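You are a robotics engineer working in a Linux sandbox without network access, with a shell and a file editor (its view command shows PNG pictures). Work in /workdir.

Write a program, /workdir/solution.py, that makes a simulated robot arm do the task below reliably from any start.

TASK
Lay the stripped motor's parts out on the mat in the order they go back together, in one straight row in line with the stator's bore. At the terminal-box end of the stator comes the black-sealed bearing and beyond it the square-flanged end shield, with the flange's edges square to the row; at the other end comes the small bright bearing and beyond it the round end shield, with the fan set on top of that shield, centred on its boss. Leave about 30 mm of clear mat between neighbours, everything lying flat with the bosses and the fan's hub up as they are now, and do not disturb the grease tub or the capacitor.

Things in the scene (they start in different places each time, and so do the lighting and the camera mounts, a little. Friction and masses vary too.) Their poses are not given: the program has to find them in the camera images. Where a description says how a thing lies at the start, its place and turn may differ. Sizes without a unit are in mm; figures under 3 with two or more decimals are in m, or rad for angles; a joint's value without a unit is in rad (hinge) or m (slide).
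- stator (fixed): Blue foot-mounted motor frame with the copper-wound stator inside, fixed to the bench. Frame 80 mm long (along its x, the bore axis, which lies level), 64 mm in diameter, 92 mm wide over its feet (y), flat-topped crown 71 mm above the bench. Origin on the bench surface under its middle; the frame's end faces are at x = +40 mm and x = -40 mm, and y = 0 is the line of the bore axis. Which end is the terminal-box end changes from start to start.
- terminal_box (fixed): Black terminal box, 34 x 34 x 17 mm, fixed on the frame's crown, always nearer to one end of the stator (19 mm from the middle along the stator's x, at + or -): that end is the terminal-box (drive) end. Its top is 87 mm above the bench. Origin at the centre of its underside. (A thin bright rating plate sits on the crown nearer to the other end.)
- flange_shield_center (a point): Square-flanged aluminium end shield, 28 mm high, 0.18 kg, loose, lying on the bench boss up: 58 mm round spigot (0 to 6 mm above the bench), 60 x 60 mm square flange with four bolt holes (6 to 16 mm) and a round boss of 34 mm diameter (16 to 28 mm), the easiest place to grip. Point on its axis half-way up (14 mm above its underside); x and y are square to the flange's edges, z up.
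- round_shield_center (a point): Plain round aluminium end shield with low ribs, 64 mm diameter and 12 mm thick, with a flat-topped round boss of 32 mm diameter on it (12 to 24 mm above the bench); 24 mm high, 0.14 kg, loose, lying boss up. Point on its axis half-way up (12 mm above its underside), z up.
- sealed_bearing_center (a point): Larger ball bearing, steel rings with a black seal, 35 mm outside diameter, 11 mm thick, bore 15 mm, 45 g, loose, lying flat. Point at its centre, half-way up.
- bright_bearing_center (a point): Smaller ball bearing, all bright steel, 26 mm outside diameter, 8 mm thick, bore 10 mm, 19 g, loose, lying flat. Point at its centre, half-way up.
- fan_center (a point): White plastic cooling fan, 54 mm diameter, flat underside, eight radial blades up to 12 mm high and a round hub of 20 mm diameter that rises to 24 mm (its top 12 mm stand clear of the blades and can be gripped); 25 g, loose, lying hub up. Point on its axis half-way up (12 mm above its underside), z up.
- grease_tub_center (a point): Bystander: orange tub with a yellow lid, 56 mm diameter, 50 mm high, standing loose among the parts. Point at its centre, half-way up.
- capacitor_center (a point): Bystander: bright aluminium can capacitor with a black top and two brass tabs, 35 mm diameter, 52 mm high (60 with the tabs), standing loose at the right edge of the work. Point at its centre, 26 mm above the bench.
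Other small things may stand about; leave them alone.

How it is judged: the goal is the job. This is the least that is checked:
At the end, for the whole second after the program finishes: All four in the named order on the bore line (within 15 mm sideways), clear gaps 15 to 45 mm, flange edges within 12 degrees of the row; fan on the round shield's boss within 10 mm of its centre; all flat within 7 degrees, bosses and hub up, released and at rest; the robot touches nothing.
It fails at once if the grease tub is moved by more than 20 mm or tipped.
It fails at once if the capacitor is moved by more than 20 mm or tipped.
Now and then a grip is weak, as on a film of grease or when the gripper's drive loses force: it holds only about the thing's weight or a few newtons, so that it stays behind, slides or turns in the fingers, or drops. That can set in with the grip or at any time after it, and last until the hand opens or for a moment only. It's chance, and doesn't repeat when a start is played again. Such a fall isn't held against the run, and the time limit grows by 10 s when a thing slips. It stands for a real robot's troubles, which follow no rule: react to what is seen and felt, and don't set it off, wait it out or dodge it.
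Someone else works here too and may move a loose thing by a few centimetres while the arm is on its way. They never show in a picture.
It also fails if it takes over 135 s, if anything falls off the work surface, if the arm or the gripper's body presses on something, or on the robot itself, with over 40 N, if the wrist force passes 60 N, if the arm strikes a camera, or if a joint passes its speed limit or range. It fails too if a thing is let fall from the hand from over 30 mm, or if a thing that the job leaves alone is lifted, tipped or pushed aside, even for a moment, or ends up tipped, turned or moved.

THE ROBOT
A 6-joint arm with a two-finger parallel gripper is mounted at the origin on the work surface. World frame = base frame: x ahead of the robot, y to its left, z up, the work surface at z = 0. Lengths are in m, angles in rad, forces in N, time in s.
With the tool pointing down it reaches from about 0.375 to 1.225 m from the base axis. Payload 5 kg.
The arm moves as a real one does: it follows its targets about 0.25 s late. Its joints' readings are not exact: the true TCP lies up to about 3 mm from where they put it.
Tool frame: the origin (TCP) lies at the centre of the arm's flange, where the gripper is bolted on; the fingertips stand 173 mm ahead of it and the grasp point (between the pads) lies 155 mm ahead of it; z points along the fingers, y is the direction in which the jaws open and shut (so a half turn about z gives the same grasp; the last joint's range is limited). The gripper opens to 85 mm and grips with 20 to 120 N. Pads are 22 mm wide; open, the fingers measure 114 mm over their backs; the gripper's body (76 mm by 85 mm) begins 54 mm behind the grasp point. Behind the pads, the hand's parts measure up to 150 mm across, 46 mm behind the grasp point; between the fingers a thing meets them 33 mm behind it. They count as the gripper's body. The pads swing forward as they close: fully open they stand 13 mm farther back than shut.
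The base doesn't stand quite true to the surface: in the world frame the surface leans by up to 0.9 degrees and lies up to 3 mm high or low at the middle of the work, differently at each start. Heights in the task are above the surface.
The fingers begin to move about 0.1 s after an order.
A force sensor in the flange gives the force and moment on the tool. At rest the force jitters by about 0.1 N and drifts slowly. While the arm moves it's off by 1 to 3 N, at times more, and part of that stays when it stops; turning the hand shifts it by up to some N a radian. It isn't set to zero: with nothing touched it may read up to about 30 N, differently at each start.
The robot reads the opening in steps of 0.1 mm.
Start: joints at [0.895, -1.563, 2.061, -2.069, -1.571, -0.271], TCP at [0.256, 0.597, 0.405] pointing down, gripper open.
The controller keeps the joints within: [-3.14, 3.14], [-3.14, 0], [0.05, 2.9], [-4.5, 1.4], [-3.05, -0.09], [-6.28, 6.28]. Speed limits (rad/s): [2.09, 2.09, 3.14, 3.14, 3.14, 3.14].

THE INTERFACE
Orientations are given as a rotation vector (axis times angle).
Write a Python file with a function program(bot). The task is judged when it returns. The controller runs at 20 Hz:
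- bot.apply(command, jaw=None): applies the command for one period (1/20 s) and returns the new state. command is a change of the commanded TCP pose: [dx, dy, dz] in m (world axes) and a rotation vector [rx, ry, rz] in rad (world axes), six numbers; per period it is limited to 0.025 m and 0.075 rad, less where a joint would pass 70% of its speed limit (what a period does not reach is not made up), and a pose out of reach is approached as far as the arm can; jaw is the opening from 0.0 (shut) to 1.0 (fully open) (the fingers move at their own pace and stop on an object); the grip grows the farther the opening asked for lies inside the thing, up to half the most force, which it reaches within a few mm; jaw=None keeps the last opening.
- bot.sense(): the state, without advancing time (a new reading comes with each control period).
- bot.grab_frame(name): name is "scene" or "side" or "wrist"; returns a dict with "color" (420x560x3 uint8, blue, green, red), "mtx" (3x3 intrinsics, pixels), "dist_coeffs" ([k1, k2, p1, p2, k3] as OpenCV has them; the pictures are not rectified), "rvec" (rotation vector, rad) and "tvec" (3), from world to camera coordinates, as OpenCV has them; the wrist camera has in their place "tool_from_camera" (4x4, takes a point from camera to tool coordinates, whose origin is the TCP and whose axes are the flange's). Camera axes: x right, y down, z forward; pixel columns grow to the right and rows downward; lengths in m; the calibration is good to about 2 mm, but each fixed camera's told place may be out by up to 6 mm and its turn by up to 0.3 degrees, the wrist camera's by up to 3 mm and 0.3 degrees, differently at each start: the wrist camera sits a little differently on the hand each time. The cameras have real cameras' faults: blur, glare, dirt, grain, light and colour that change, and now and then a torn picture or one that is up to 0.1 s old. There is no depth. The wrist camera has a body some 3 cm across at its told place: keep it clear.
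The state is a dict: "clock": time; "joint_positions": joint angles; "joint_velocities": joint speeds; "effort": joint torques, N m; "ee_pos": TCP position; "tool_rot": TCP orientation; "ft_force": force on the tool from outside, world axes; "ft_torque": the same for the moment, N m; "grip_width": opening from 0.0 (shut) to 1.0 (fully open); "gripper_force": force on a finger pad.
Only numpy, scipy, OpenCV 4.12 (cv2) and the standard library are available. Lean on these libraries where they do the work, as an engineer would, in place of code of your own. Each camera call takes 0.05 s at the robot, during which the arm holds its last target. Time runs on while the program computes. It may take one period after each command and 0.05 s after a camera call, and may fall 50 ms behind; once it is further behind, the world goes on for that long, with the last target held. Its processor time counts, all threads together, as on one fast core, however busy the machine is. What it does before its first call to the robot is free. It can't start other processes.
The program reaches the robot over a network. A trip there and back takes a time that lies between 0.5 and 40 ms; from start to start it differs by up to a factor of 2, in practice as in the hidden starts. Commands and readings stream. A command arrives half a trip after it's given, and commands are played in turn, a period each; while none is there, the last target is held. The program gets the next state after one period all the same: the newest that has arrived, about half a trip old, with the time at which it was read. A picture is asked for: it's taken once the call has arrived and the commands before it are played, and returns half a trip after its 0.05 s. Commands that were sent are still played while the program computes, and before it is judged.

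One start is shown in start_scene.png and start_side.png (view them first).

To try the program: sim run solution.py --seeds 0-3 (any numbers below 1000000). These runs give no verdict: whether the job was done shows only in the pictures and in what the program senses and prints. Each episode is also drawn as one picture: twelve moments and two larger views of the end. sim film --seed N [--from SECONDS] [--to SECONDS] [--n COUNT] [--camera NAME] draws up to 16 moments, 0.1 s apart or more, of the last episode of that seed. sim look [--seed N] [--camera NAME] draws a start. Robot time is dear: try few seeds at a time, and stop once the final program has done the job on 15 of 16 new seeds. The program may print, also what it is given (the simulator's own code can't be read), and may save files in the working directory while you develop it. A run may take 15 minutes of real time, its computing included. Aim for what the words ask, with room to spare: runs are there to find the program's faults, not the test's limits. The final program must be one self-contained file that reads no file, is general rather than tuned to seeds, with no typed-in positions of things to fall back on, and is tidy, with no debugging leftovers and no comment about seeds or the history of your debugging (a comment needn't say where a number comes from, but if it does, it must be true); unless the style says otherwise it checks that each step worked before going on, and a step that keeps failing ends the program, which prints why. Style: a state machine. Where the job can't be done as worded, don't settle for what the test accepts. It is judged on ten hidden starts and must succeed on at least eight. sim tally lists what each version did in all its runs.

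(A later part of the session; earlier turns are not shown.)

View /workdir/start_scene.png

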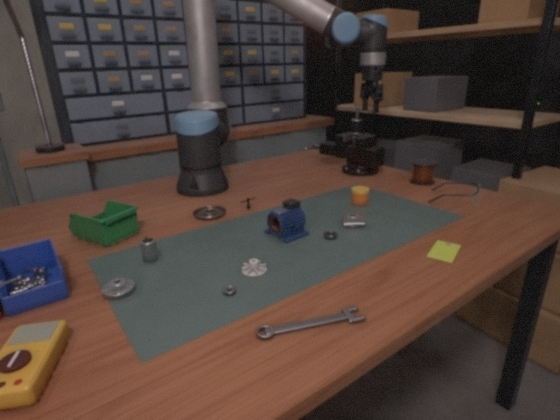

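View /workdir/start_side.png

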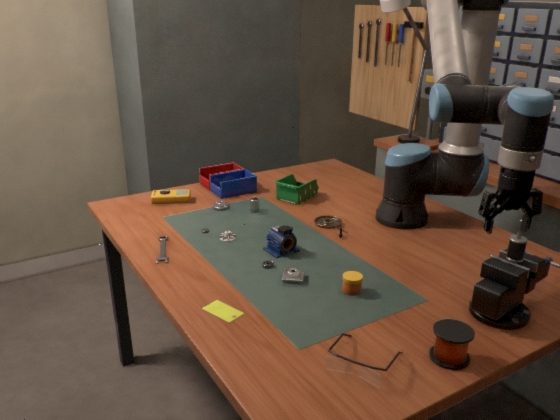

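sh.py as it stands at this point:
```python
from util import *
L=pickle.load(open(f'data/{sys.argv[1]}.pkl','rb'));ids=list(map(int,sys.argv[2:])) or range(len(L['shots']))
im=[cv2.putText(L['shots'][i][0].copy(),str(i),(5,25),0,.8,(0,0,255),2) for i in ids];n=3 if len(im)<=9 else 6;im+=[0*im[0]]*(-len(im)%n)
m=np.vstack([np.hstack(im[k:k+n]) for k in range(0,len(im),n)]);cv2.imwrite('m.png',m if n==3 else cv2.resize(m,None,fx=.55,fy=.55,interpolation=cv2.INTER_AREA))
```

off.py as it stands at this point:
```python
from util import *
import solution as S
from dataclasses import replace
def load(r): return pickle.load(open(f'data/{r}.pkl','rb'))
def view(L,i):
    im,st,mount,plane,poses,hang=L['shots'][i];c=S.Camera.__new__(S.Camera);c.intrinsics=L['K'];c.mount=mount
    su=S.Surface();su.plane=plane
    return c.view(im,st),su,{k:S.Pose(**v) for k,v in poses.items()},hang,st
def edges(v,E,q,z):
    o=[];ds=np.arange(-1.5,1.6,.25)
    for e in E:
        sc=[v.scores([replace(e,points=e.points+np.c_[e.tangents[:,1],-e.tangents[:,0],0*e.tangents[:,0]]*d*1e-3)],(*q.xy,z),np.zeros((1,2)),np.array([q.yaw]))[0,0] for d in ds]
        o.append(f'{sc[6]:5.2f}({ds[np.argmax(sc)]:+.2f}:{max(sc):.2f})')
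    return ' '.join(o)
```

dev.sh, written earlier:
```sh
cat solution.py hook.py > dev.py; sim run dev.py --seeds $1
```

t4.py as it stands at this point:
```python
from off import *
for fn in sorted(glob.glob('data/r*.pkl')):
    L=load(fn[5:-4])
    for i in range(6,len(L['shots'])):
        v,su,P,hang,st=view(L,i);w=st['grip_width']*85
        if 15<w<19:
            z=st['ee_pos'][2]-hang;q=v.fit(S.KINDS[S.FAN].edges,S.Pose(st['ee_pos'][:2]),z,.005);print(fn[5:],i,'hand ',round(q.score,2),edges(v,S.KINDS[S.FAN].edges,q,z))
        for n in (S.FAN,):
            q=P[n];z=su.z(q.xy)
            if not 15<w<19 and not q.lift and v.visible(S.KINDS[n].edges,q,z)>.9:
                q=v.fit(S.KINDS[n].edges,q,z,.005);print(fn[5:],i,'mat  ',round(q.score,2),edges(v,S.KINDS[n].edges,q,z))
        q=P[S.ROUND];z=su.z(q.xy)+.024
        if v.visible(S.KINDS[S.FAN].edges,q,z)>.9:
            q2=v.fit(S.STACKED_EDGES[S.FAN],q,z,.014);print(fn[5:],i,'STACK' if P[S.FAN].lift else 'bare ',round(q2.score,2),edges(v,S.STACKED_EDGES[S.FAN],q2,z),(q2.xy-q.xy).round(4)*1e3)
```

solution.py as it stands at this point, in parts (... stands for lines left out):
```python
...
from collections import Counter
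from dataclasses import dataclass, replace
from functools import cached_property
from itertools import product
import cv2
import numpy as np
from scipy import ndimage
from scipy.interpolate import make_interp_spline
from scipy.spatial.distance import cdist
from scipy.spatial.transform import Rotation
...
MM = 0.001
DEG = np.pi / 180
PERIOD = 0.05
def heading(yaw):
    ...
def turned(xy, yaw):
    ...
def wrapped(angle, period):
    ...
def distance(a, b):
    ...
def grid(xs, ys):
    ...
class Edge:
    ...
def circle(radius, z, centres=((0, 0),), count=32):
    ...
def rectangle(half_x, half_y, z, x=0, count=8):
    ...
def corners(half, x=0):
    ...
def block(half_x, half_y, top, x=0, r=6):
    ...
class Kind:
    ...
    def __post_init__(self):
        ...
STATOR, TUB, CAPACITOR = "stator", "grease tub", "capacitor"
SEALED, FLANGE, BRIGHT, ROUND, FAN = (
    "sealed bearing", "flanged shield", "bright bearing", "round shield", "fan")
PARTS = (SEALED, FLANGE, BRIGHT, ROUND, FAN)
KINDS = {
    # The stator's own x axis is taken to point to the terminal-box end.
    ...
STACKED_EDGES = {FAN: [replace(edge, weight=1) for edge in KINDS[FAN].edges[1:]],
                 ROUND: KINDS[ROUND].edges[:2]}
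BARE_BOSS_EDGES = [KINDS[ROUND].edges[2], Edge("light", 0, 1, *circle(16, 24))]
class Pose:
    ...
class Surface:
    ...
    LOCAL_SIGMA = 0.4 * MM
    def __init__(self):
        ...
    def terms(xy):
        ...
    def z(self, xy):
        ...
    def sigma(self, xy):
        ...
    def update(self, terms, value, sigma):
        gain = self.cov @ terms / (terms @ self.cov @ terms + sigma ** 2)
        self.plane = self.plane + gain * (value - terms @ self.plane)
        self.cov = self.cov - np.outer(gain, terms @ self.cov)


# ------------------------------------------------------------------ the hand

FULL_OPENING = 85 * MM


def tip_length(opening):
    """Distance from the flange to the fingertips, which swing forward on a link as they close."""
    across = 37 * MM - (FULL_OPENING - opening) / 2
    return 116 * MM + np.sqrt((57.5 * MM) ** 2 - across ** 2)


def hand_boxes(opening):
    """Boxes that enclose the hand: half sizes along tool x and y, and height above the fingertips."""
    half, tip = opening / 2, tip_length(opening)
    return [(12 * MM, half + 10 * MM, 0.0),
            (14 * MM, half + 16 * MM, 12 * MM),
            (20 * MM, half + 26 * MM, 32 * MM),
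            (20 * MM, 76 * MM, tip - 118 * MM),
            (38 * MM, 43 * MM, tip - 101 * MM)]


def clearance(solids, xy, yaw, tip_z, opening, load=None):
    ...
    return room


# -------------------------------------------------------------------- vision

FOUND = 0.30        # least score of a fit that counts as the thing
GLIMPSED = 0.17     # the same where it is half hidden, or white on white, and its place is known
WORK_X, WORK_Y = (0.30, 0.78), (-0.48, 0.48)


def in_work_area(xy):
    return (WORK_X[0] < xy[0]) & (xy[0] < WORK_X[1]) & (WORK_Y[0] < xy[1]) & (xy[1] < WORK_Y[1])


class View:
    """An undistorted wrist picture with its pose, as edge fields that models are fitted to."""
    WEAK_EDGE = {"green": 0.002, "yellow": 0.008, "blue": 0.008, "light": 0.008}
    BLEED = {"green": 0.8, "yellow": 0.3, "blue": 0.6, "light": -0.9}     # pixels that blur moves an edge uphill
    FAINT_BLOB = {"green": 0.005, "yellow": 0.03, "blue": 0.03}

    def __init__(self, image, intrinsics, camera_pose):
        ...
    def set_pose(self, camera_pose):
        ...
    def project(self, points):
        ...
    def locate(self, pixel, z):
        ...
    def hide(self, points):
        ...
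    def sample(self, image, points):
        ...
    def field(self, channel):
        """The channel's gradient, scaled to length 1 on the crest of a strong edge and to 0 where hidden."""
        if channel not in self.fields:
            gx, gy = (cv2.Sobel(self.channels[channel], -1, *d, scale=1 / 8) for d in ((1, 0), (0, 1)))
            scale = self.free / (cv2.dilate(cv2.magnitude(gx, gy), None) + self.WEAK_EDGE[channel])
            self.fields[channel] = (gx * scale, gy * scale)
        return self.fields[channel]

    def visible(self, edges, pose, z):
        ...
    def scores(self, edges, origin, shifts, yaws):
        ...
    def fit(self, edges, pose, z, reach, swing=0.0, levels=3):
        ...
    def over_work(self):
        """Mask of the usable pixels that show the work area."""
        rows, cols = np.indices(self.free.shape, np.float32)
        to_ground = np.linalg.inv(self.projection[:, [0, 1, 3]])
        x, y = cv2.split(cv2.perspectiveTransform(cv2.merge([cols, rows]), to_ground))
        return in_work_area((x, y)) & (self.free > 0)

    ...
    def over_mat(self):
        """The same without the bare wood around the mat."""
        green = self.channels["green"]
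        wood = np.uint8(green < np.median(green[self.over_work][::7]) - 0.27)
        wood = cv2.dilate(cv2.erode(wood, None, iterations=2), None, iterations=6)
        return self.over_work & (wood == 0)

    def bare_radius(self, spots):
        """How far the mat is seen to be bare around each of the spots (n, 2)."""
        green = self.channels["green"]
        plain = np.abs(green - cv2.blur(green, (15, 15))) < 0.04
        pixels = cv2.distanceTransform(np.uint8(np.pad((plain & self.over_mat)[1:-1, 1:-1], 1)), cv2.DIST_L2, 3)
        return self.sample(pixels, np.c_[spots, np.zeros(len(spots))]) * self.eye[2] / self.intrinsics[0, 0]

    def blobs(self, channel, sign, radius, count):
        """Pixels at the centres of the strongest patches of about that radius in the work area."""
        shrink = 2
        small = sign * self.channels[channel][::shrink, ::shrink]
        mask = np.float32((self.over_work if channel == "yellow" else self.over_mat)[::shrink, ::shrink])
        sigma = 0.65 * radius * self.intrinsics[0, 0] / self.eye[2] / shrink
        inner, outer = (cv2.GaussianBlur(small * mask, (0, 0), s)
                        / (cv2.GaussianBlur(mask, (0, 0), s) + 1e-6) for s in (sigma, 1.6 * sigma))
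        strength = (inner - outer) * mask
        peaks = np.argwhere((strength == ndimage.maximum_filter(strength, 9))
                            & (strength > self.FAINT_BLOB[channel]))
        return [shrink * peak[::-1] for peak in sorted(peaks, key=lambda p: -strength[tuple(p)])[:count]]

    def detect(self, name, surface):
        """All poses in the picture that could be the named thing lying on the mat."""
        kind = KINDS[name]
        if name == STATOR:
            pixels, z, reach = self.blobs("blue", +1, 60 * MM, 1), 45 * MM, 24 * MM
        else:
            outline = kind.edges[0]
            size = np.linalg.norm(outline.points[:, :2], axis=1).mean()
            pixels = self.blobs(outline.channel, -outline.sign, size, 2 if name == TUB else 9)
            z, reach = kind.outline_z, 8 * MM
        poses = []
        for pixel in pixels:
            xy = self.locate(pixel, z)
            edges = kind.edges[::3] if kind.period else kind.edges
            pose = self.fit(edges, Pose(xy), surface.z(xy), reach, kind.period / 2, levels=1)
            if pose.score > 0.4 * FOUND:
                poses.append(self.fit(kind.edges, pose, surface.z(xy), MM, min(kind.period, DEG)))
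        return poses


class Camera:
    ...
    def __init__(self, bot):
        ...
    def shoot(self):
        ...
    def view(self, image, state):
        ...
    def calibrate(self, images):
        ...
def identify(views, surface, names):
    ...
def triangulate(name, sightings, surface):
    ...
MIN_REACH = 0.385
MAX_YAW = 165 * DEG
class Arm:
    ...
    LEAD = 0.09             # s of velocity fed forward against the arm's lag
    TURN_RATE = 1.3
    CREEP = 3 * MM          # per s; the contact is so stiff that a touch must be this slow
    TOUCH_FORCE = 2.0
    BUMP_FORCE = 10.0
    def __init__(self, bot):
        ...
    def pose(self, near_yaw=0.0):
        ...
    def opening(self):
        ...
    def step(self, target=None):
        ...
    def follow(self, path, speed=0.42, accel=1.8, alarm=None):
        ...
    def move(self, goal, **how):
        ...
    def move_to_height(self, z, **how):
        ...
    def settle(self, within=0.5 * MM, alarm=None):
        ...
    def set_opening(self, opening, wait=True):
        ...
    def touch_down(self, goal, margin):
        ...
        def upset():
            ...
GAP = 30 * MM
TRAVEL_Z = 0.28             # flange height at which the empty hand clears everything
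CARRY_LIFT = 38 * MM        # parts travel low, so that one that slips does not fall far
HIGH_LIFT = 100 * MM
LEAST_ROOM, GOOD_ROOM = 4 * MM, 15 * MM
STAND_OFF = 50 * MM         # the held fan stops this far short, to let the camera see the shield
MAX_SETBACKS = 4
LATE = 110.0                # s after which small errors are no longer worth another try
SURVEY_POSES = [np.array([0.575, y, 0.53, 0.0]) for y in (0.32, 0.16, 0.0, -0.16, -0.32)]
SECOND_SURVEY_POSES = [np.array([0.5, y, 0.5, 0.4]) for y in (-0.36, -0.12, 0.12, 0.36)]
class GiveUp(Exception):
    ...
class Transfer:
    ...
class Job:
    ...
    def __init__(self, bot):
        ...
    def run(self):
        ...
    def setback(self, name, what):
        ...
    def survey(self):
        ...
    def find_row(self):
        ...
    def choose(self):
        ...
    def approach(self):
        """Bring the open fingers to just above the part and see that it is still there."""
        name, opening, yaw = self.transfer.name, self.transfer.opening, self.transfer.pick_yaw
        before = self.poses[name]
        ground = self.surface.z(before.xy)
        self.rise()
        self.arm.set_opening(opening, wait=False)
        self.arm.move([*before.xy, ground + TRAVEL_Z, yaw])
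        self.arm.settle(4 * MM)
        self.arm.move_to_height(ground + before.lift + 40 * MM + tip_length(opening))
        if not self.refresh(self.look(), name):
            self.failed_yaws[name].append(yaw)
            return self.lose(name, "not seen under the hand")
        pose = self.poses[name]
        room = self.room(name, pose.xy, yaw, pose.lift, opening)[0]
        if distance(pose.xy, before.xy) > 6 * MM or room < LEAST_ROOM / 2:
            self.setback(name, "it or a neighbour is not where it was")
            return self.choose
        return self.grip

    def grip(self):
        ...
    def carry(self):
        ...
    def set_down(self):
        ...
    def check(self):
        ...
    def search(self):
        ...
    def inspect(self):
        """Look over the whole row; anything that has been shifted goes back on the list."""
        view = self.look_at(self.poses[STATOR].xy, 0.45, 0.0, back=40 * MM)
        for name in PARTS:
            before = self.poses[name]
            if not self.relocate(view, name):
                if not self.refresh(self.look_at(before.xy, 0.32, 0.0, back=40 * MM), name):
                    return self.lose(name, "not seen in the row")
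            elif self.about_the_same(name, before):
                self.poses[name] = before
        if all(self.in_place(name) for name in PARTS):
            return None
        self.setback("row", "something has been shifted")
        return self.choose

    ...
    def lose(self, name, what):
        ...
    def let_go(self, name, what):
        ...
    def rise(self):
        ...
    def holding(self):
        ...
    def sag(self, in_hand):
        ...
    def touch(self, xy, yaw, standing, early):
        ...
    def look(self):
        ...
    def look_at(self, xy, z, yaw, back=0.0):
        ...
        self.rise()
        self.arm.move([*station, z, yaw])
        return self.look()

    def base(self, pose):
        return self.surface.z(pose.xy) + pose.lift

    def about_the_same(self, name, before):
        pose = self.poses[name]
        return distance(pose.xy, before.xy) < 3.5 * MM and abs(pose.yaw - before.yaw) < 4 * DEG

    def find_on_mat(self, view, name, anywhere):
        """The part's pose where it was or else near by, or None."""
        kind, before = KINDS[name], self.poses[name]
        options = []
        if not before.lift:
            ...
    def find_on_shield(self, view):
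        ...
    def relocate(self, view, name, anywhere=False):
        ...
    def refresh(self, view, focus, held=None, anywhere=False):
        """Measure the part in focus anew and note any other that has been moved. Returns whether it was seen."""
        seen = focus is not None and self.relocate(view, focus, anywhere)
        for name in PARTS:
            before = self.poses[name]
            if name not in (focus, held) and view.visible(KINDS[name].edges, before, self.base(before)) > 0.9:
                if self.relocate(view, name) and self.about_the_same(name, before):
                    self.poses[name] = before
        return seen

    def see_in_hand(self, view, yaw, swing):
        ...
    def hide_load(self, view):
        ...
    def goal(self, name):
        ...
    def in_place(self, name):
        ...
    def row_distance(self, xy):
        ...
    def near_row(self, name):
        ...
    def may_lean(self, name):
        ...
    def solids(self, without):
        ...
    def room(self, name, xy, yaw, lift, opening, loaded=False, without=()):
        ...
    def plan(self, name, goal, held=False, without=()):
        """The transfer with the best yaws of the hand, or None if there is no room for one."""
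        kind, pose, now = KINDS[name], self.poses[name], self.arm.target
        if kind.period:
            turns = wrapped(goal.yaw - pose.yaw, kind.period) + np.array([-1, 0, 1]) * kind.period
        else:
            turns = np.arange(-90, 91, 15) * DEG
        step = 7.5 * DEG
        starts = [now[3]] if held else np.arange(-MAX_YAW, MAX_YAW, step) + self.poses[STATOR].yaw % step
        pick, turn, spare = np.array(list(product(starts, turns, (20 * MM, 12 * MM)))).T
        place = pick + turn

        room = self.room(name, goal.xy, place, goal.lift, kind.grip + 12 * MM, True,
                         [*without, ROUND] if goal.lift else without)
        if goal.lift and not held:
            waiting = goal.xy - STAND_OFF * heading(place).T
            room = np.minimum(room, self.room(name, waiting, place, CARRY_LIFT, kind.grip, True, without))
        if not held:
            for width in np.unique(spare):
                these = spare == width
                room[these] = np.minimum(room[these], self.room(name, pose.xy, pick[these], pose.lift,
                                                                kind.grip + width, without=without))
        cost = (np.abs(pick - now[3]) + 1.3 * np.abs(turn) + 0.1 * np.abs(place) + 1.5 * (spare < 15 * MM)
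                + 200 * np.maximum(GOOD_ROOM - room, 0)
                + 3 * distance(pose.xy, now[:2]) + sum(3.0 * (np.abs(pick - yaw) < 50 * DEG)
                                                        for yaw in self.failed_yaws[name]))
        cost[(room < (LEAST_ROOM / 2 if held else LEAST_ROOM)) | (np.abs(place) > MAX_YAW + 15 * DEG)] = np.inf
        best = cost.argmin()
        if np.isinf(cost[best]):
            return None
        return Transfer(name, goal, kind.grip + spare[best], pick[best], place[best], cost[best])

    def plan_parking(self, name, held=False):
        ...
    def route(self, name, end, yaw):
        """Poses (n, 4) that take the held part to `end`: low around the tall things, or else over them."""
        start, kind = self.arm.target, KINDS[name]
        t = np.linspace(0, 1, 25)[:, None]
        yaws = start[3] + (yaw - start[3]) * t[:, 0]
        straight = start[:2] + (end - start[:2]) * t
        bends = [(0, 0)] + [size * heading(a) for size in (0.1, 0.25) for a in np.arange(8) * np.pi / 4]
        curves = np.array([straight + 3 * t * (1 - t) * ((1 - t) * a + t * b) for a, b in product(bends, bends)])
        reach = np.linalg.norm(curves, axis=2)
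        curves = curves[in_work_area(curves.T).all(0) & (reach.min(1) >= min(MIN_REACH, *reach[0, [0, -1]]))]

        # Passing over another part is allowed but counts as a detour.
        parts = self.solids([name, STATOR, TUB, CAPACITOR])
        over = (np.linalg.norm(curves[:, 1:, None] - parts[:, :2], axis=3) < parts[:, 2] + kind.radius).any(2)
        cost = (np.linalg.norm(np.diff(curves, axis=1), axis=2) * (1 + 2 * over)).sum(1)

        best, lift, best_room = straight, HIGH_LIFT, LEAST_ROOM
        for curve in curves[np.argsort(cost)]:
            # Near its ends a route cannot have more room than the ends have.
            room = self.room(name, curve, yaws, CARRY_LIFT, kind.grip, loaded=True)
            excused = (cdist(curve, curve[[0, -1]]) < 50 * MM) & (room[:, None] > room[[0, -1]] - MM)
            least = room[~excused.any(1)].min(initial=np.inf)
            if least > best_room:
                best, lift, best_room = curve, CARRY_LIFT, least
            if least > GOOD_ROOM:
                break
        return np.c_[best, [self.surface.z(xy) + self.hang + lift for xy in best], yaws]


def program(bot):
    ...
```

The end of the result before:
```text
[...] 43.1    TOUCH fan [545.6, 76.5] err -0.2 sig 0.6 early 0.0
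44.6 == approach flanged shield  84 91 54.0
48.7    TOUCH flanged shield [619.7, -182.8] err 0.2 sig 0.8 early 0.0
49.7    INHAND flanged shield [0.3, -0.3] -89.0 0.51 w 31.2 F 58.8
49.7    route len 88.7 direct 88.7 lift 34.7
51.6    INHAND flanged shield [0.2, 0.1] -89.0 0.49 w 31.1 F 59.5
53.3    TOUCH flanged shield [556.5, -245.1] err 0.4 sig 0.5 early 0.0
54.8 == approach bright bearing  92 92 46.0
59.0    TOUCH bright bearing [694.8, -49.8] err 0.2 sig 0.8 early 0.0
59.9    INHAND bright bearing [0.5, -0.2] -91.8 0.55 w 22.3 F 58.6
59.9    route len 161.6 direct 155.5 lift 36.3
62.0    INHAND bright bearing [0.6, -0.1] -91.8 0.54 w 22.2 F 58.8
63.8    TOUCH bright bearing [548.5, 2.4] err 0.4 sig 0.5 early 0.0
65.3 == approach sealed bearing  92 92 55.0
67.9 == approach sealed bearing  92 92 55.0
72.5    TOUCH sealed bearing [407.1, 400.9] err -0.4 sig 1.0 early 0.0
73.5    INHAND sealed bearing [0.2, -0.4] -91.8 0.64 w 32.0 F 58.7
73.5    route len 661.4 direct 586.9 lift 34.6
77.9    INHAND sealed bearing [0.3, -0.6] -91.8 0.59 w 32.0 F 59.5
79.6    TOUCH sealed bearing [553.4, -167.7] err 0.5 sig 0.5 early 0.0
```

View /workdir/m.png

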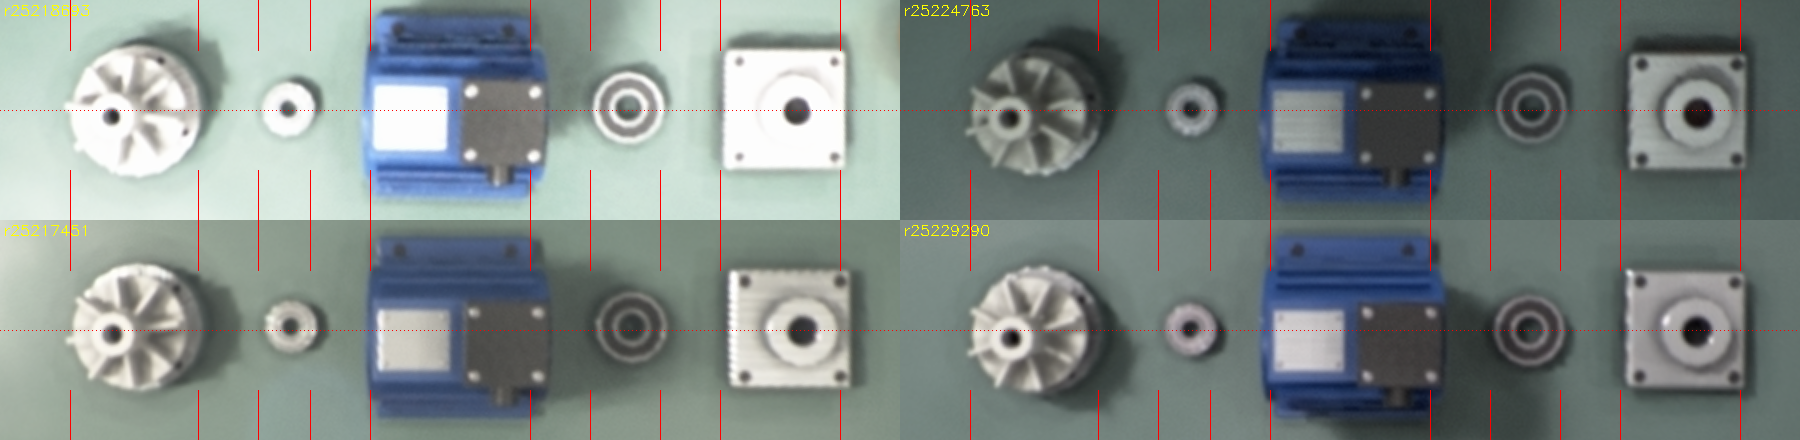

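```bash
cd /workdir; seq 10 45 | xargs -P4 -I{} sim look --seed {} --camera side >/dev/null; python3 -c "
import cv2,numpy as np
im=[cv2.putText(cv2.imread(f'pics/look_{s}.png')[150:360,130:460].copy(),str(s),(2,205),0,.6,(0,255,255),2) for s in range(10,46)]
cv2.imwrite('m.png',np.vstack([np.hstack(im[k:k+6]) for k in range(0,36,6)]))"
```

View /workdir/m.png

```text
[ WARN:0@0.260] global loadsave.cpp:275 findDecoder imread_('pics/look_44.png'): can't open/read file: check file path/integrity
Traceback (most recent call last):
  File "<string>", line 3, in <module>
    im=[cv2.putText(cv2.imread(f'pics/look_{s}.png')[150:360,130:460].copy(),str(s),(2,205),0,.6,(0,255,255),2) for s in range(10,46)]
                    ~~~~~~~~~~~~~~~~~~~~~~~~~~~~~~~~^^^^^^^^^^^^^^^^^
TypeError: 'NoneType' object is not subscriptable
```

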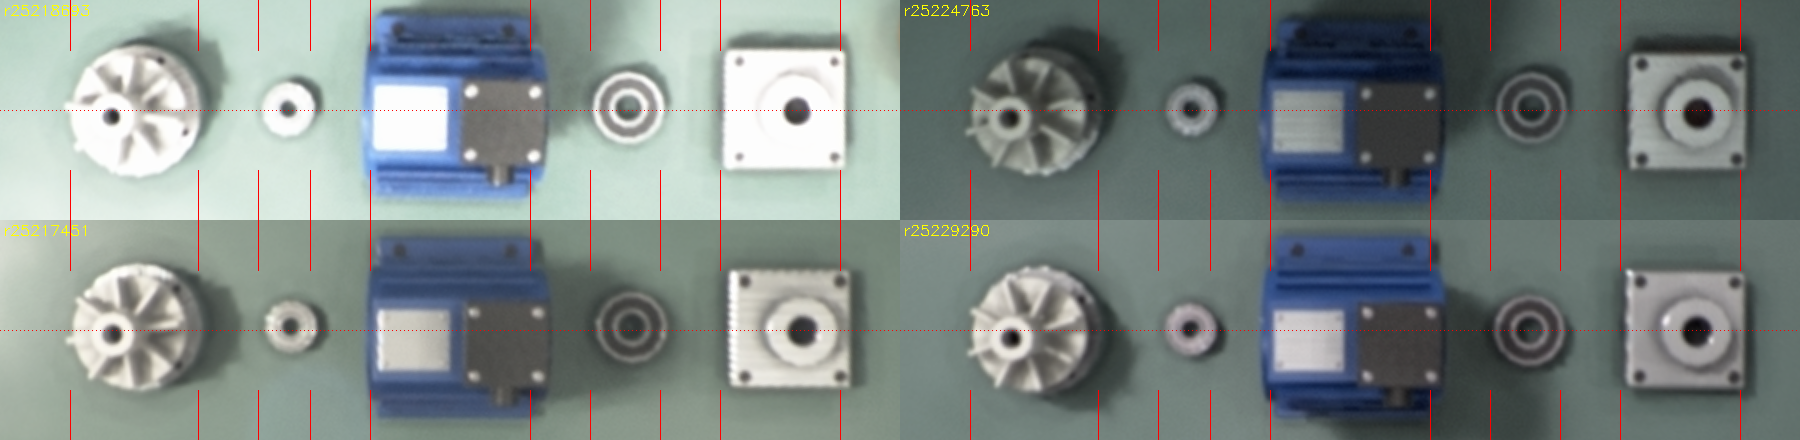

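```bash
cd /workdir; for s in 44 45; do sim look --seed $s --camera side; done; python3 -c "
import cv2,numpy as np,os
S=[s for s in range(10,46) if os.path.exists(f'pics/look_{s}.png')]
im=[cv2.putText(cv2.imread(f'pics/look_{s}.png')[150:360,130:460].copy(),str(s),(2,205),0,.6,(0,255,255),2) for s in S];im+=[0*im[0]]*(36-len(im))
cv2.imwrite('m.png',np.vstack([np.hstack(im[k:k+6]) for k in range(0,36,6)]))"; cp m.png m1.png; grep -E "bright" data/r25224763.txt | head -20; grep -A1 shot data/r25224763.txt | tail -22;  python3 sh.py r25224763 3 4 22 23 24 25
```

View /workdir/m1.png

View /workdir/m.png

```text
picture: /workdir/pics/look_44.png
picture: /workdir/pics/look_45.png
12.8     bright bearing [481.6, -451.4] 0.0 0.4
61.9 == approach bright bearing  101 101 46.0
64.7       see bright bearing True [-1.4, 2.9] 0.0 0.39
67.2    TOUCH bright bearing [480.3, -448.4] err -0.7 sig 0.9 early 0.0
68.2    INHAND bright bearing [0.0, -0.2] -100.7 0.38 w 22.2 F 58.5
72.7    INHAND bright bearing [0.3, -0.3] -100.7 0.46 w 22.2 F 58.8
74.4    TOUCH bright bearing [505.2, 179.6] err 0.3 sig 0.5 early 0.0
76.0       see bright bearing True [0.1, -0.9] 0.0 0.59
78.6       see bright bearing True [0.7, -2.0] 0.0 0.62
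56.7    INHAND sealed bearing [0.1, -0.4] -100.7 0.61 w 32.0 F 58.9
--
58.7    shot 20
58.7    INHAND sealed bearing [0.4, 0.1] -100.7 0.61 w 32.0 F 59.5
--
61.9    shot 21
61.9       see sealed bearing True [0.4, -0.9] 0.0 0.67
--
64.7    shot 22
64.7       see bright bearing True [-1.4, 2.9] 0.0 0.39
--
68.2    shot 23
68.2    INHAND bright bearing [0.0, -0.2] -100.7 0.38 w 22.2 F 58.5
--
72.7    shot 24
72.7    INHAND bright bearing [0.3, -0.3] -100.7 0.46 w 22.2 F 58.8
--
76.0    shot 25
76.0       see bright bearing True [0.1, -0.9] 0.0 0.59
--
78.6    shot 26
78.6       see sealed bearing True [1.3, -2.0] 0.0 0.62
```

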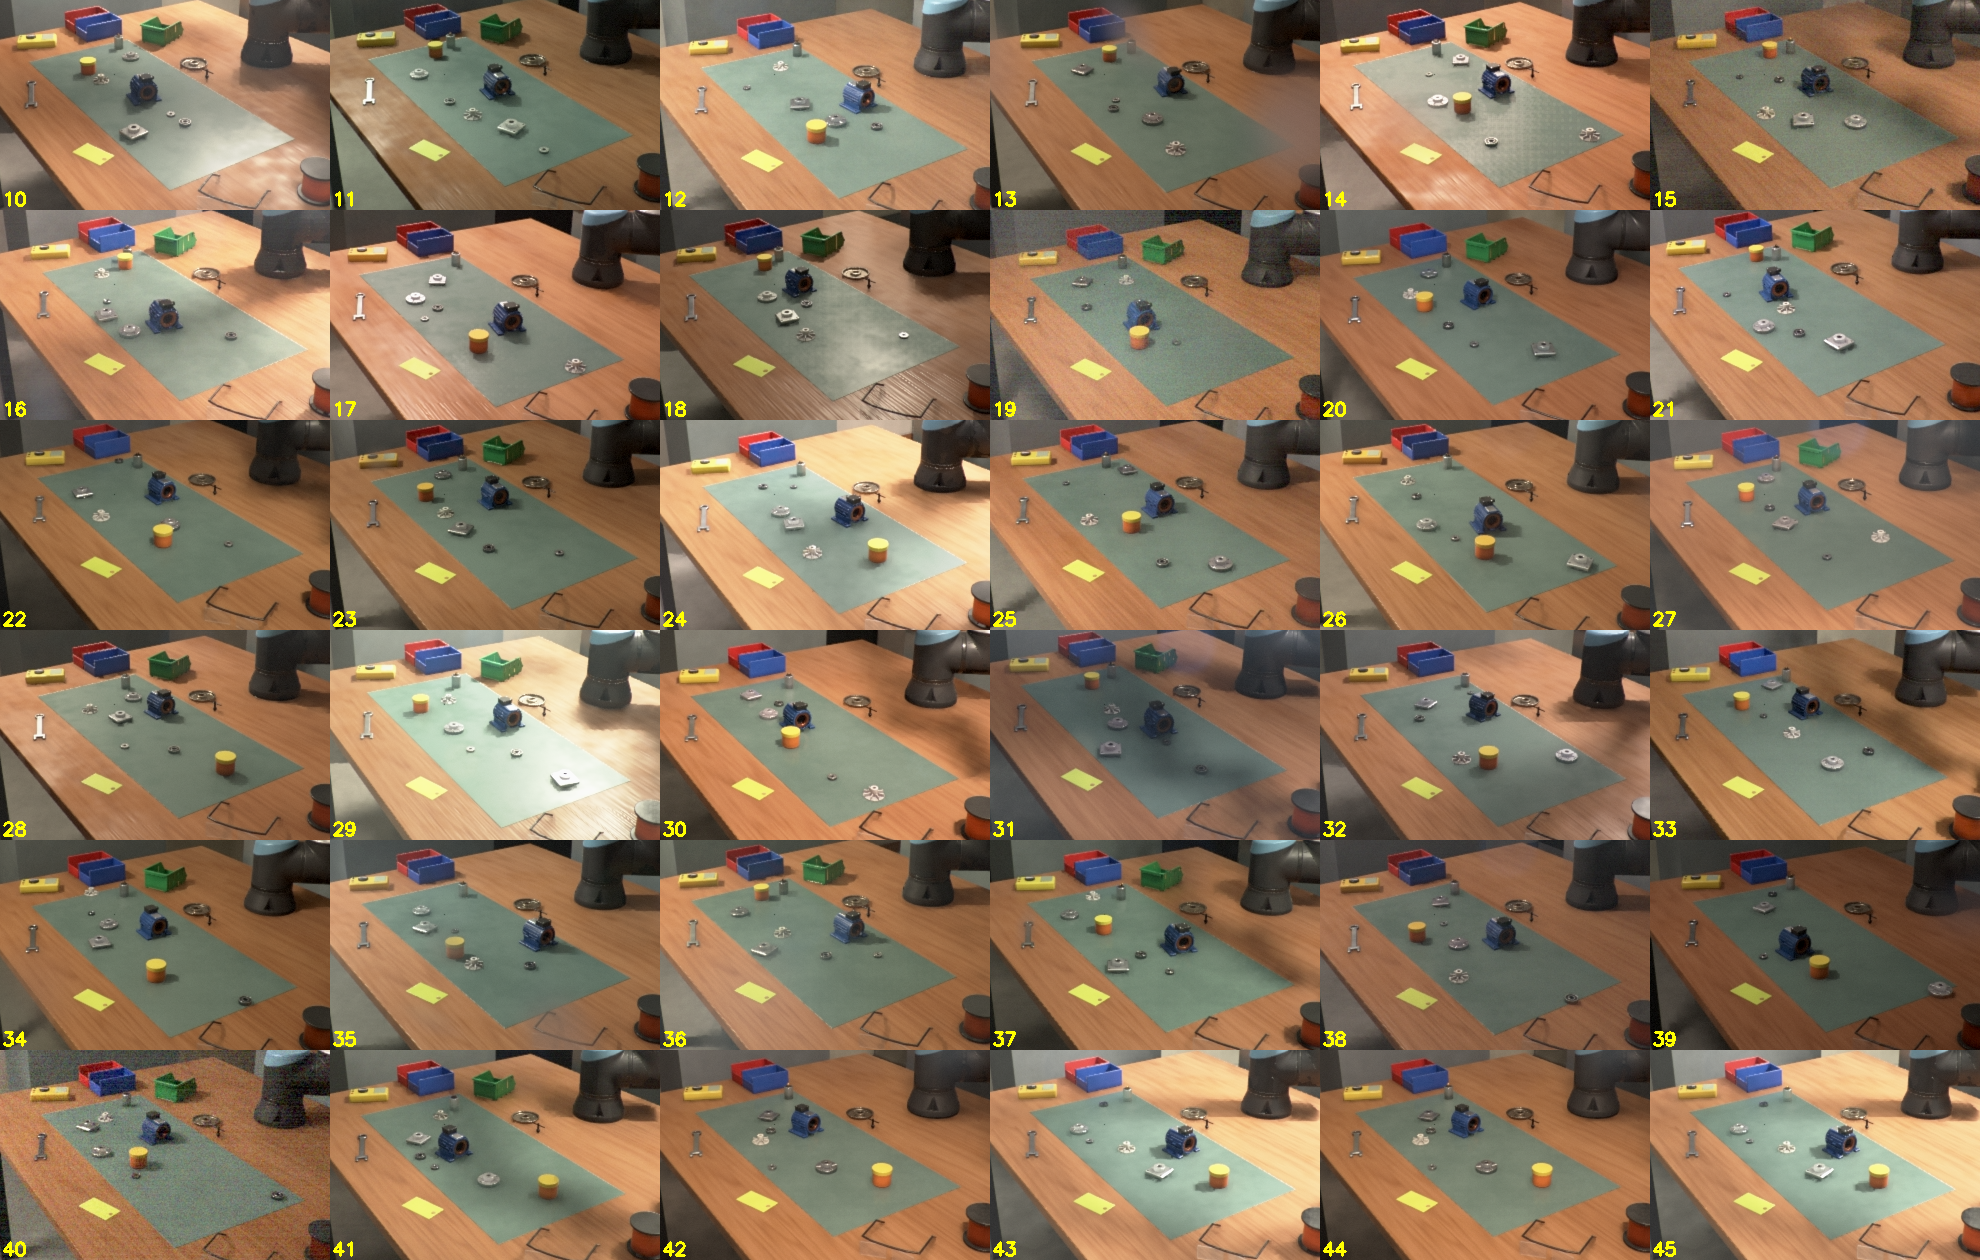

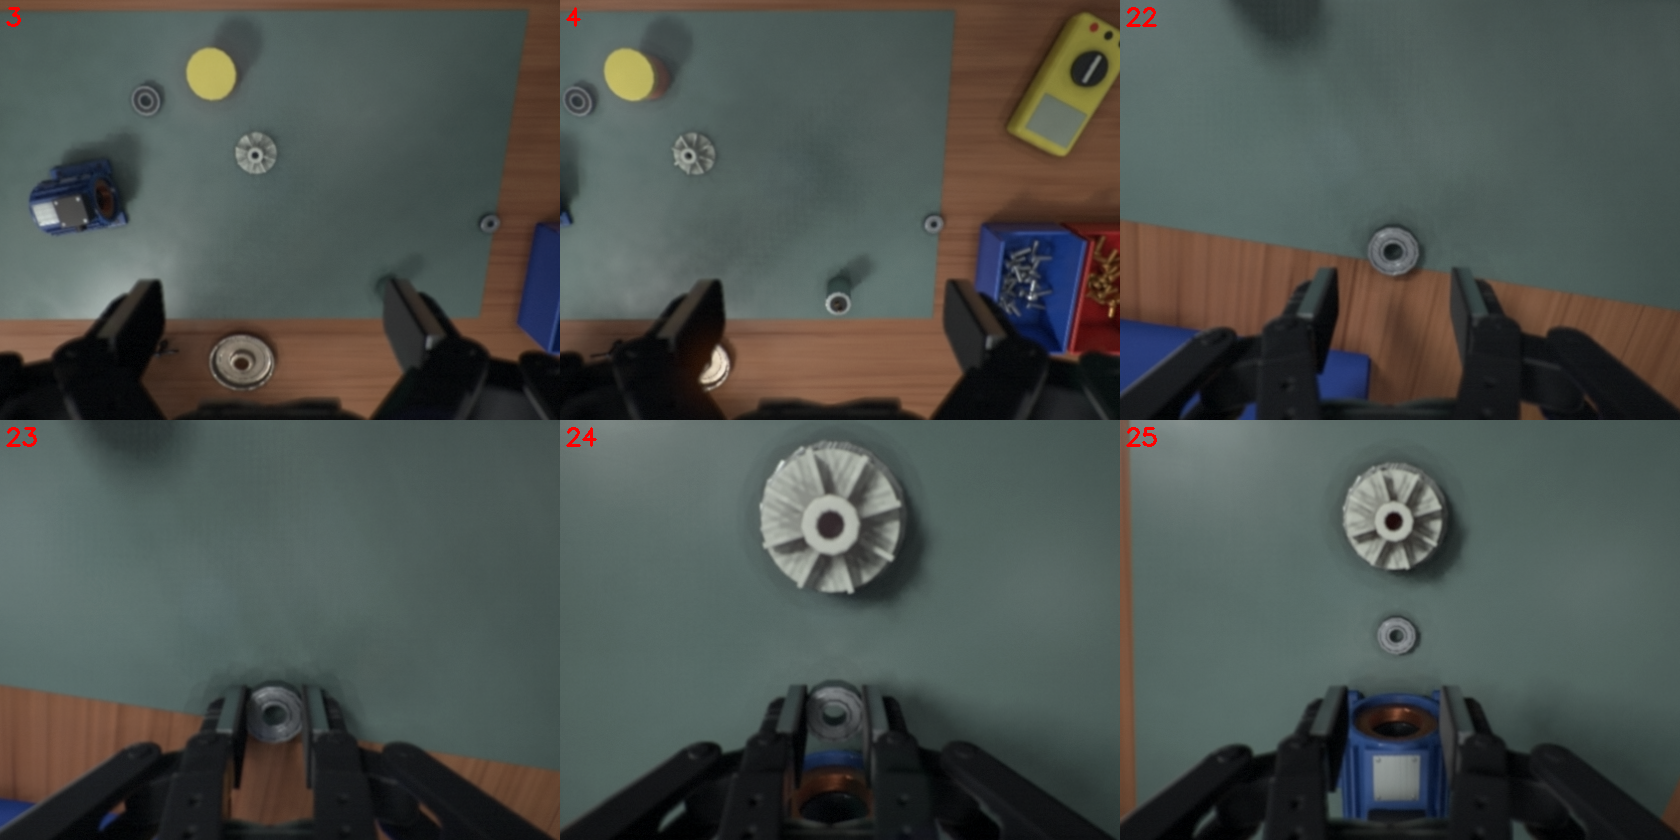

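```bash
cd /workdir; python3 - <<'E'
s=open('solution.py').read()
def rep(a,b):
    global s
    assert s.count(a)==1,(s.count(a),a)
    s=s.replace(a,b)
a=s.index("WORK_X, WORK_Y =");b=s.index("class View:")
s=s[:a]+'''WORK_X, WORK_Y = (0.29, 0.80), (-0.50, 0.50)      # the mat and a rim; other things stand beyond


def beyond_work_area(x, y):
    """How far a point lies outside the work area; negative inside."""
    return np.maximum(np.maximum(WORK_X[0] - x, x - WORK_X[1]), np.maximum(WORK_Y[0] - y, y - WORK_Y[1]))


'''+s[b:]
rep('''            self.fields[channel] = (gx * scale''','''            if channel == "green":      # the parts are less green than the mat but greener than the wood
                scale[self.wood] *= -1
            self.fields[channel] = (gx * scale''')
a=s.index("        return in_work_area((x, y)) &");b=s.index("    def bare_radius")
s=s[:a]+'''        return (beyond_work_area(x, y) < 0) & (self.free > 0)

    @cached_property
    def mat_green(self):
        return np.percentile(self.channels["green"][self.free > 0][::11], 75)

    @cached_property
    def wood(self):
        """Mask of the bare wood around the mat, a little enlarged."""
        reddish = np.uint8(self.channels["green"] < self.mat_green - 0.29)
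        return cv2.dilate(cv2.erode(reddish, None, iterations=2), None, iterations=6) > 0

    @cached_property
    def on_mat(self):
        return self.over_work & ~self.wood

    @cached_property
    def off_mat(self):
        greenish = np.uint8(self.channels["green"] > self.mat_green - 0.07)
        return self.over_work & (cv2.dilate(cv2.erode(greenish, None, iterations=3), None, iterations=7) == 0)

'''+s[b:]
s=s.replace("plain & self.over_mat","plain & self.on_mat")
rep('''    def blobs(self, channel, sign, radius, count):
        """Pixels at the centres of the strongest patches of about that radius in the work area."""''','''    def blobs(self, channel, sign, radius, region, count):
        """Pixels at the centres of the strongest patches of about that radius in a region."""''')
rep('''np.float32((self.over_work if channel == "yellow" else self.over_mat)[::shrink, ::shrink])''','''np.float32(region[::shrink, ::shrink])''')
a=s.index("        if name == STATOR:\n            pixels");b=s.index("        poses = []\n")
s=s[:a]+'''        z, reach = kind.outline_z, 8 * MM
        size = np.linalg.norm(kind.edges[0].points[:, :2], axis=1).mean()
        if name == STATOR:
            pixels, z, reach = self.blobs("blue", +1, 60 * MM, self.on_mat, 1), 45 * MM, 24 * MM
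        elif name == TUB:
            pixels = self.blobs("yellow", +1, size, self.over_work, 3)
        else:
            pixels = self.blobs("green", -1, size, self.on_mat, 9) + self.blobs("green", +1, size, self.off_mat, 3)
'''+s[b:]
rep("that could be the named thing lying on the mat.","that could be the named thing lying on the bench.")
rep('''        curves = curves[in_work_area(curves.T).all(0) & (reach.min(1) >= min(MIN_REACH, *reach[0, [0, -1]]))]
''','''        outward = beyond_work_area(curves[..., 0], curves[..., 1])
        curves = curves[(reach.min(1) >= min(MIN_REACH, *reach[0, [0, -1]]))
                        & (outward.max(1) <= max(-HAND_RADIUS, *outward[0, [0, -1]]))]
''')
rep("FULL_OPENING = 85 * MM\n","FULL_OPENING = 85 * MM\nHAND_RADIUS = 76 * MM\n")
rep("(20 * MM, 76 * MM, tip","(20 * MM, HAND_RADIUS, tip")
a=s.index("        cost = (np.abs(pick - now[3])");b=s.index("        cost[(room <")
s=s[:a]+'''        knuckles = [pose.xy + HAND_RADIUS * heading(pick + side).T for side in (-np.pi / 2, np.pi / 2)]
        overhang = np.max([beyond_work_area(*points.T) for points in knuckles], axis=0)
        cost = (np.abs(pick - now[3]) + 1.3 * np.abs(turn) + 0.1 * np.abs(place) + 3 * distance(pose.xy, now[:2])
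                + 1.5 * (spare < 15 * MM)
                + 200 * np.maximum(GOOD_ROOM - room, 0) + 200 * np.maximum(overhang + GOOD_ROOM, 0)
                + sum(3.0 * (np.abs(pick - yaw) < 50 * DEG) for yaw in self.failed_yaws[name]))
'''+s[b:]
rep('''            before = self.poses[name]
            if not self.relocate(view, name):
                if not self.refresh(self.look_at(before.xy, 0.32, 0.0, back=40 * MM), name):
                    return self.lose(name, "not seen in the row")
            elif self.about_the_same(name, before):
                self.poses[name] = before
''','''            before = self.poses[name]
            if self.relocate(view, name) and self.within(name, before, 3.5 * MM):
                self.poses[name] = before
            elif not self.refresh(self.look_at(self.poses[name].xy, 0.32, 0.0, back=55 * MM), name):
                return self.lose(name, "not seen in the row")
''')
rep('''    def about_the_same(self, name, before):
        pose = self.poses[name]
        return distance(pose.xy, before.xy) < 3.5 * MM and abs(pose.yaw - before.yaw) < 4 * DEG
''','''    def within(self, name, before, limit):
        """Whether a part has shifted by less than `limit` since `before`, and turned no more than that at its rim."""
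        pose = self.poses[name]
        return max(distance(pose.xy, before.xy), abs(pose.yaw - before.yaw) * KINDS[name].radius) < limit
''')
rep("self.about_the_same(name, before)","self.within(name, before, 7 * MM)")
rep('''"""Look over the whole row; anything that has been shifted goes back on the list."""''','''"""Look over the whole row, and closely at anything doubtful; what has shifted goes back on the list."""''')
open('solution.py','w').write(s)
E
cat > t5.py <<'E'
from off import *
import time
for fn in sorted(glob.glob('data/r*.pkl')) if len(sys.argv)<2 else [f'data/{a}.pkl' for a in sys.argv[1:]]:
    L=load(fn[5:-4]);V=[view(L,i)[0] for i in range(5)];su=S.Surface();t=time.process_time();F=S.identify(V,su,S.KINDS)
    print(fn,round(time.process_time()-t,1),'mat',[round(float(v.mat_green),2) for v in V],{n[:6]:[round(q.score,2) for v,q in F[n]] if n in F else None for n in S.KINDS})
E
python3 t5.py; mv data/r* old; sh dev.sh 10-17
```

```text
data/r25217451.pkl 1.7 mat [0.12, 0.12, 0.12, 0.11, 0.1] {'stator': [0.36, 0.42, 0.48, 0.49], 'grease': [0.51, 0.52, 0.55, 0.58], 'capaci': [0.51, 0.55], 'sealed': [0.54, 0.56, 0.58, 0.6], 'bright': [0.57, 0.58, 0.62], 'flange': [0.51, 0.57, 0.58], 'round ': [0.48, 0.66, 0.67], 'fan': [0.57, 0.58]}
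data/r25218693.pkl 1.7 mat [0.13, 0.13, 0.12, 0.12, 0.1] {'stator': [0.28, 0.44, 0.46, 0.52], 'grease': [0.31, 0.36, 0.37, 0.48], 'capaci': [0.61, 0.65], 'sealed': [0.57, 0.58], 'bright': [0.63], 'flange': [0.52, 0.54, 0.6, 0.62], 'round ': [0.54, 0.58, 0.65], 'fan': [0.42, 0.49, 0.5, 0.51]}
data/r25224763.pkl 1.7 mat [0.15, 0.16, 0.16, 0.15, 0.14] {'stator': [0.4, 0.5, 0.52], 'grease': [0.52, 0.55, 0.61, 0.61], 'capaci': [0.44, 0.51], 'sealed': [0.56, 0.57, 0.58, 0.59], 'bright': [0.57, 0.59], 'flange': [0.35, 0.4, 0.42], 'round ': [0.61, 0.63, 0.63], 'fan': [0.55, 0.57, 0.6, 0.64]}
data/r25229290.pkl 1.7 mat [0.13, 0.13, 0.13, 0.12, 0.11] {'stator': [0.4, 0.48, 0.52, 0.54], 'grease': [0.51, 0.55, 0.56], 'capaci': [0.45, 0.51, 0.59], 'sealed': [0.46, 0.49, 0.54], 'bright': [0.53, 0.59, 0.62, 0.65], 'flange': [0.39, 0.57, 0.6, 0.61], 'round ': [0.66, 0.66, 0.67], 'fan': [0.58, 0.59, 0.62, 0.63]}
seed 10: ran (87.78 s, 2.54 s of it while the program computed)
  peaks (forces smoothed over 0.04 s; joint_speed as a share of its limit): {'wrist_N': 14.28, 'joint_speed': 0.39}
  printed:
    72.8 s: bright bearing: slipped from the hand
    Done: the parts are laid out.
    final {'sealed': [0.7, -0.4], 'flanged': [-0.2, -0.2], 'bright': [0.6, 0.2], 'round': [0.2, -0.0], 'fan': [1.3, 0.4]} flange 0.3
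    log data/r25642104
seed 11: ran (76.98 s, 2.03 s of it while the program computed)
  peaks (forces smoothed over 0.04 s; joint_speed as a share of its limit): {'wrist_N': 17.29, 'joint_speed': 0.39}
  printed:
    Done: the parts are laid out.
    final {'sealed': [-0.4, -0.7], 'flanged': [-0.4, -0.3], 'bright': [-0.8, -0.5], 'round': [-0.5, -0.1], 'fan': [-0.9, -0.4]} flange -0.1
    log data/r25608884
seed 12: ran (76.93 s, 2.52 s of it while the program computed)
  peaks (forces smoothed over 0.04 s; joint_speed as a share of its limit): {'wrist_N': 10.2, 'joint_speed': 0.37}
  printed:
    Done: the parts are laid out.
    final {'sealed': [0.8, -0.0], 'flanged': [0.1, -0.5], 'bright': [0.4, 0.2], 'round': [0.5, -0.1], 'fan': [0.7, 0.2]} flange -0.4
    log data/r25617566
seed 13: ran (82.84 s, 2.8 s of it while the program computed)
  peaks (forces smoothed over 0.04 s; joint_speed as a share of its limit): {'wrist_N': 16.71, 'joint_speed': 0.45}; upsets: ['sealed_bearing was moved 32 mm at 25.9 s']
  printed:
    27.6 s: sealed bearing: not seen under the hand
    Done: the parts are laid out.
    final {'sealed': [0.6, 0.6], 'flanged': [0.2, 0.1], 'bright': [0.3, 0.7], 'round': [0.9, 0.3], 'fan': [2.9, 1.8]} flange -0.4
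    log data/r25625819
seed 14: ran (74.73 s, 1.51 s of it while the program computed)
  peaks (forces smoothed over 0.04 s; joint_speed as a share of its limit): {'wrist_N': 20.35, 'joint_speed': 0.43}
  printed:
    Done: the parts are laid out.
    final {'sealed': [0.0, 0.1], 'flanged': [-0.3, -0.1], 'bright': [-0.1, 0.1], 'round': [0.2, -0.0], 'fan': [-0.8, 0.4]} flange -0.9
    log data/r25729702
seed 15: ran (78.31 s, 1.91 s of it while the program computed)
  peaks (forces smoothed over 0.04 s; joint_speed as a share of its limit): {'wrist_N': 15.01, 'joint_speed': 0.41}
  printed:
    Done: the parts are laid out.
    final {'sealed': [-0.8, 0.1], 'flanged': [-0.5, -0.1], 'bright': [-0.9, 0.2], 'round': [-0.3, -0.8], 'fan': [-1.2, 0.1]} flange -0.1
    log data/r25739428
seed 16: ran (88.25 s, 2.31 s of it while the program computed)
  peaks (forces smoothed over 0.04 s; joint_speed as a share of its limit): {'wrist_N': 16.11, 'joint_speed': 0.34}; upsets: ['sealed_bearing was moved 20 mm at 19.8 s']
  printed:
    40.6 s: sealed bearing: it or a neighbour is not where it was
    Done: the parts are laid out.
    final {'sealed': [0.6, 0.0], 'flanged': [1.6, 2.4], 'bright': [0.6, 0.7], 'round': [-0.1, 0.2], 'fan': [0.7, 0.5]} flange 1.4
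    log data/r25773192
seed 17: ran (86.22 s, 1.84 s of it while the program computed)
  peaks (forces smoothed over 0.04 s; joint_speed as a share of its limit): {'wrist_N': 15.92, 'joint_speed': 0.41}
  printed:
    69.8 s: bright bearing: slipped from the hand
    Done: the parts are laid out.
    final {'sealed': [-0.6, -0.4], 'flanged': [-2.6, -2.5], 'bright': [-0.5, -0.8], 'round': [-0.0, -0.4], 'fan': [-1.4, -0.3]} flange 0.4
    log data/r25791018
seed 10 drawn, picture: /workdir/pics/film_23_10.png
seed 11 drawn, picture: /workdir/pics/film_23_11.png
seed 12 drawn, picture: /workdir/pics/film_23_12.png
seed 13 drawn, picture: /workdir/pics/film_23_13.png
seed 14 drawn, picture: /workdir/pics/film_23_14.png
seed 15 drawn, picture: /workdir/pics/film_23_15.png
seed 16 drawn, picture: /workdir/pics/film_23_16.png
seed 17 drawn, picture: /workdir/pics/film_23_17.png
8 run
```

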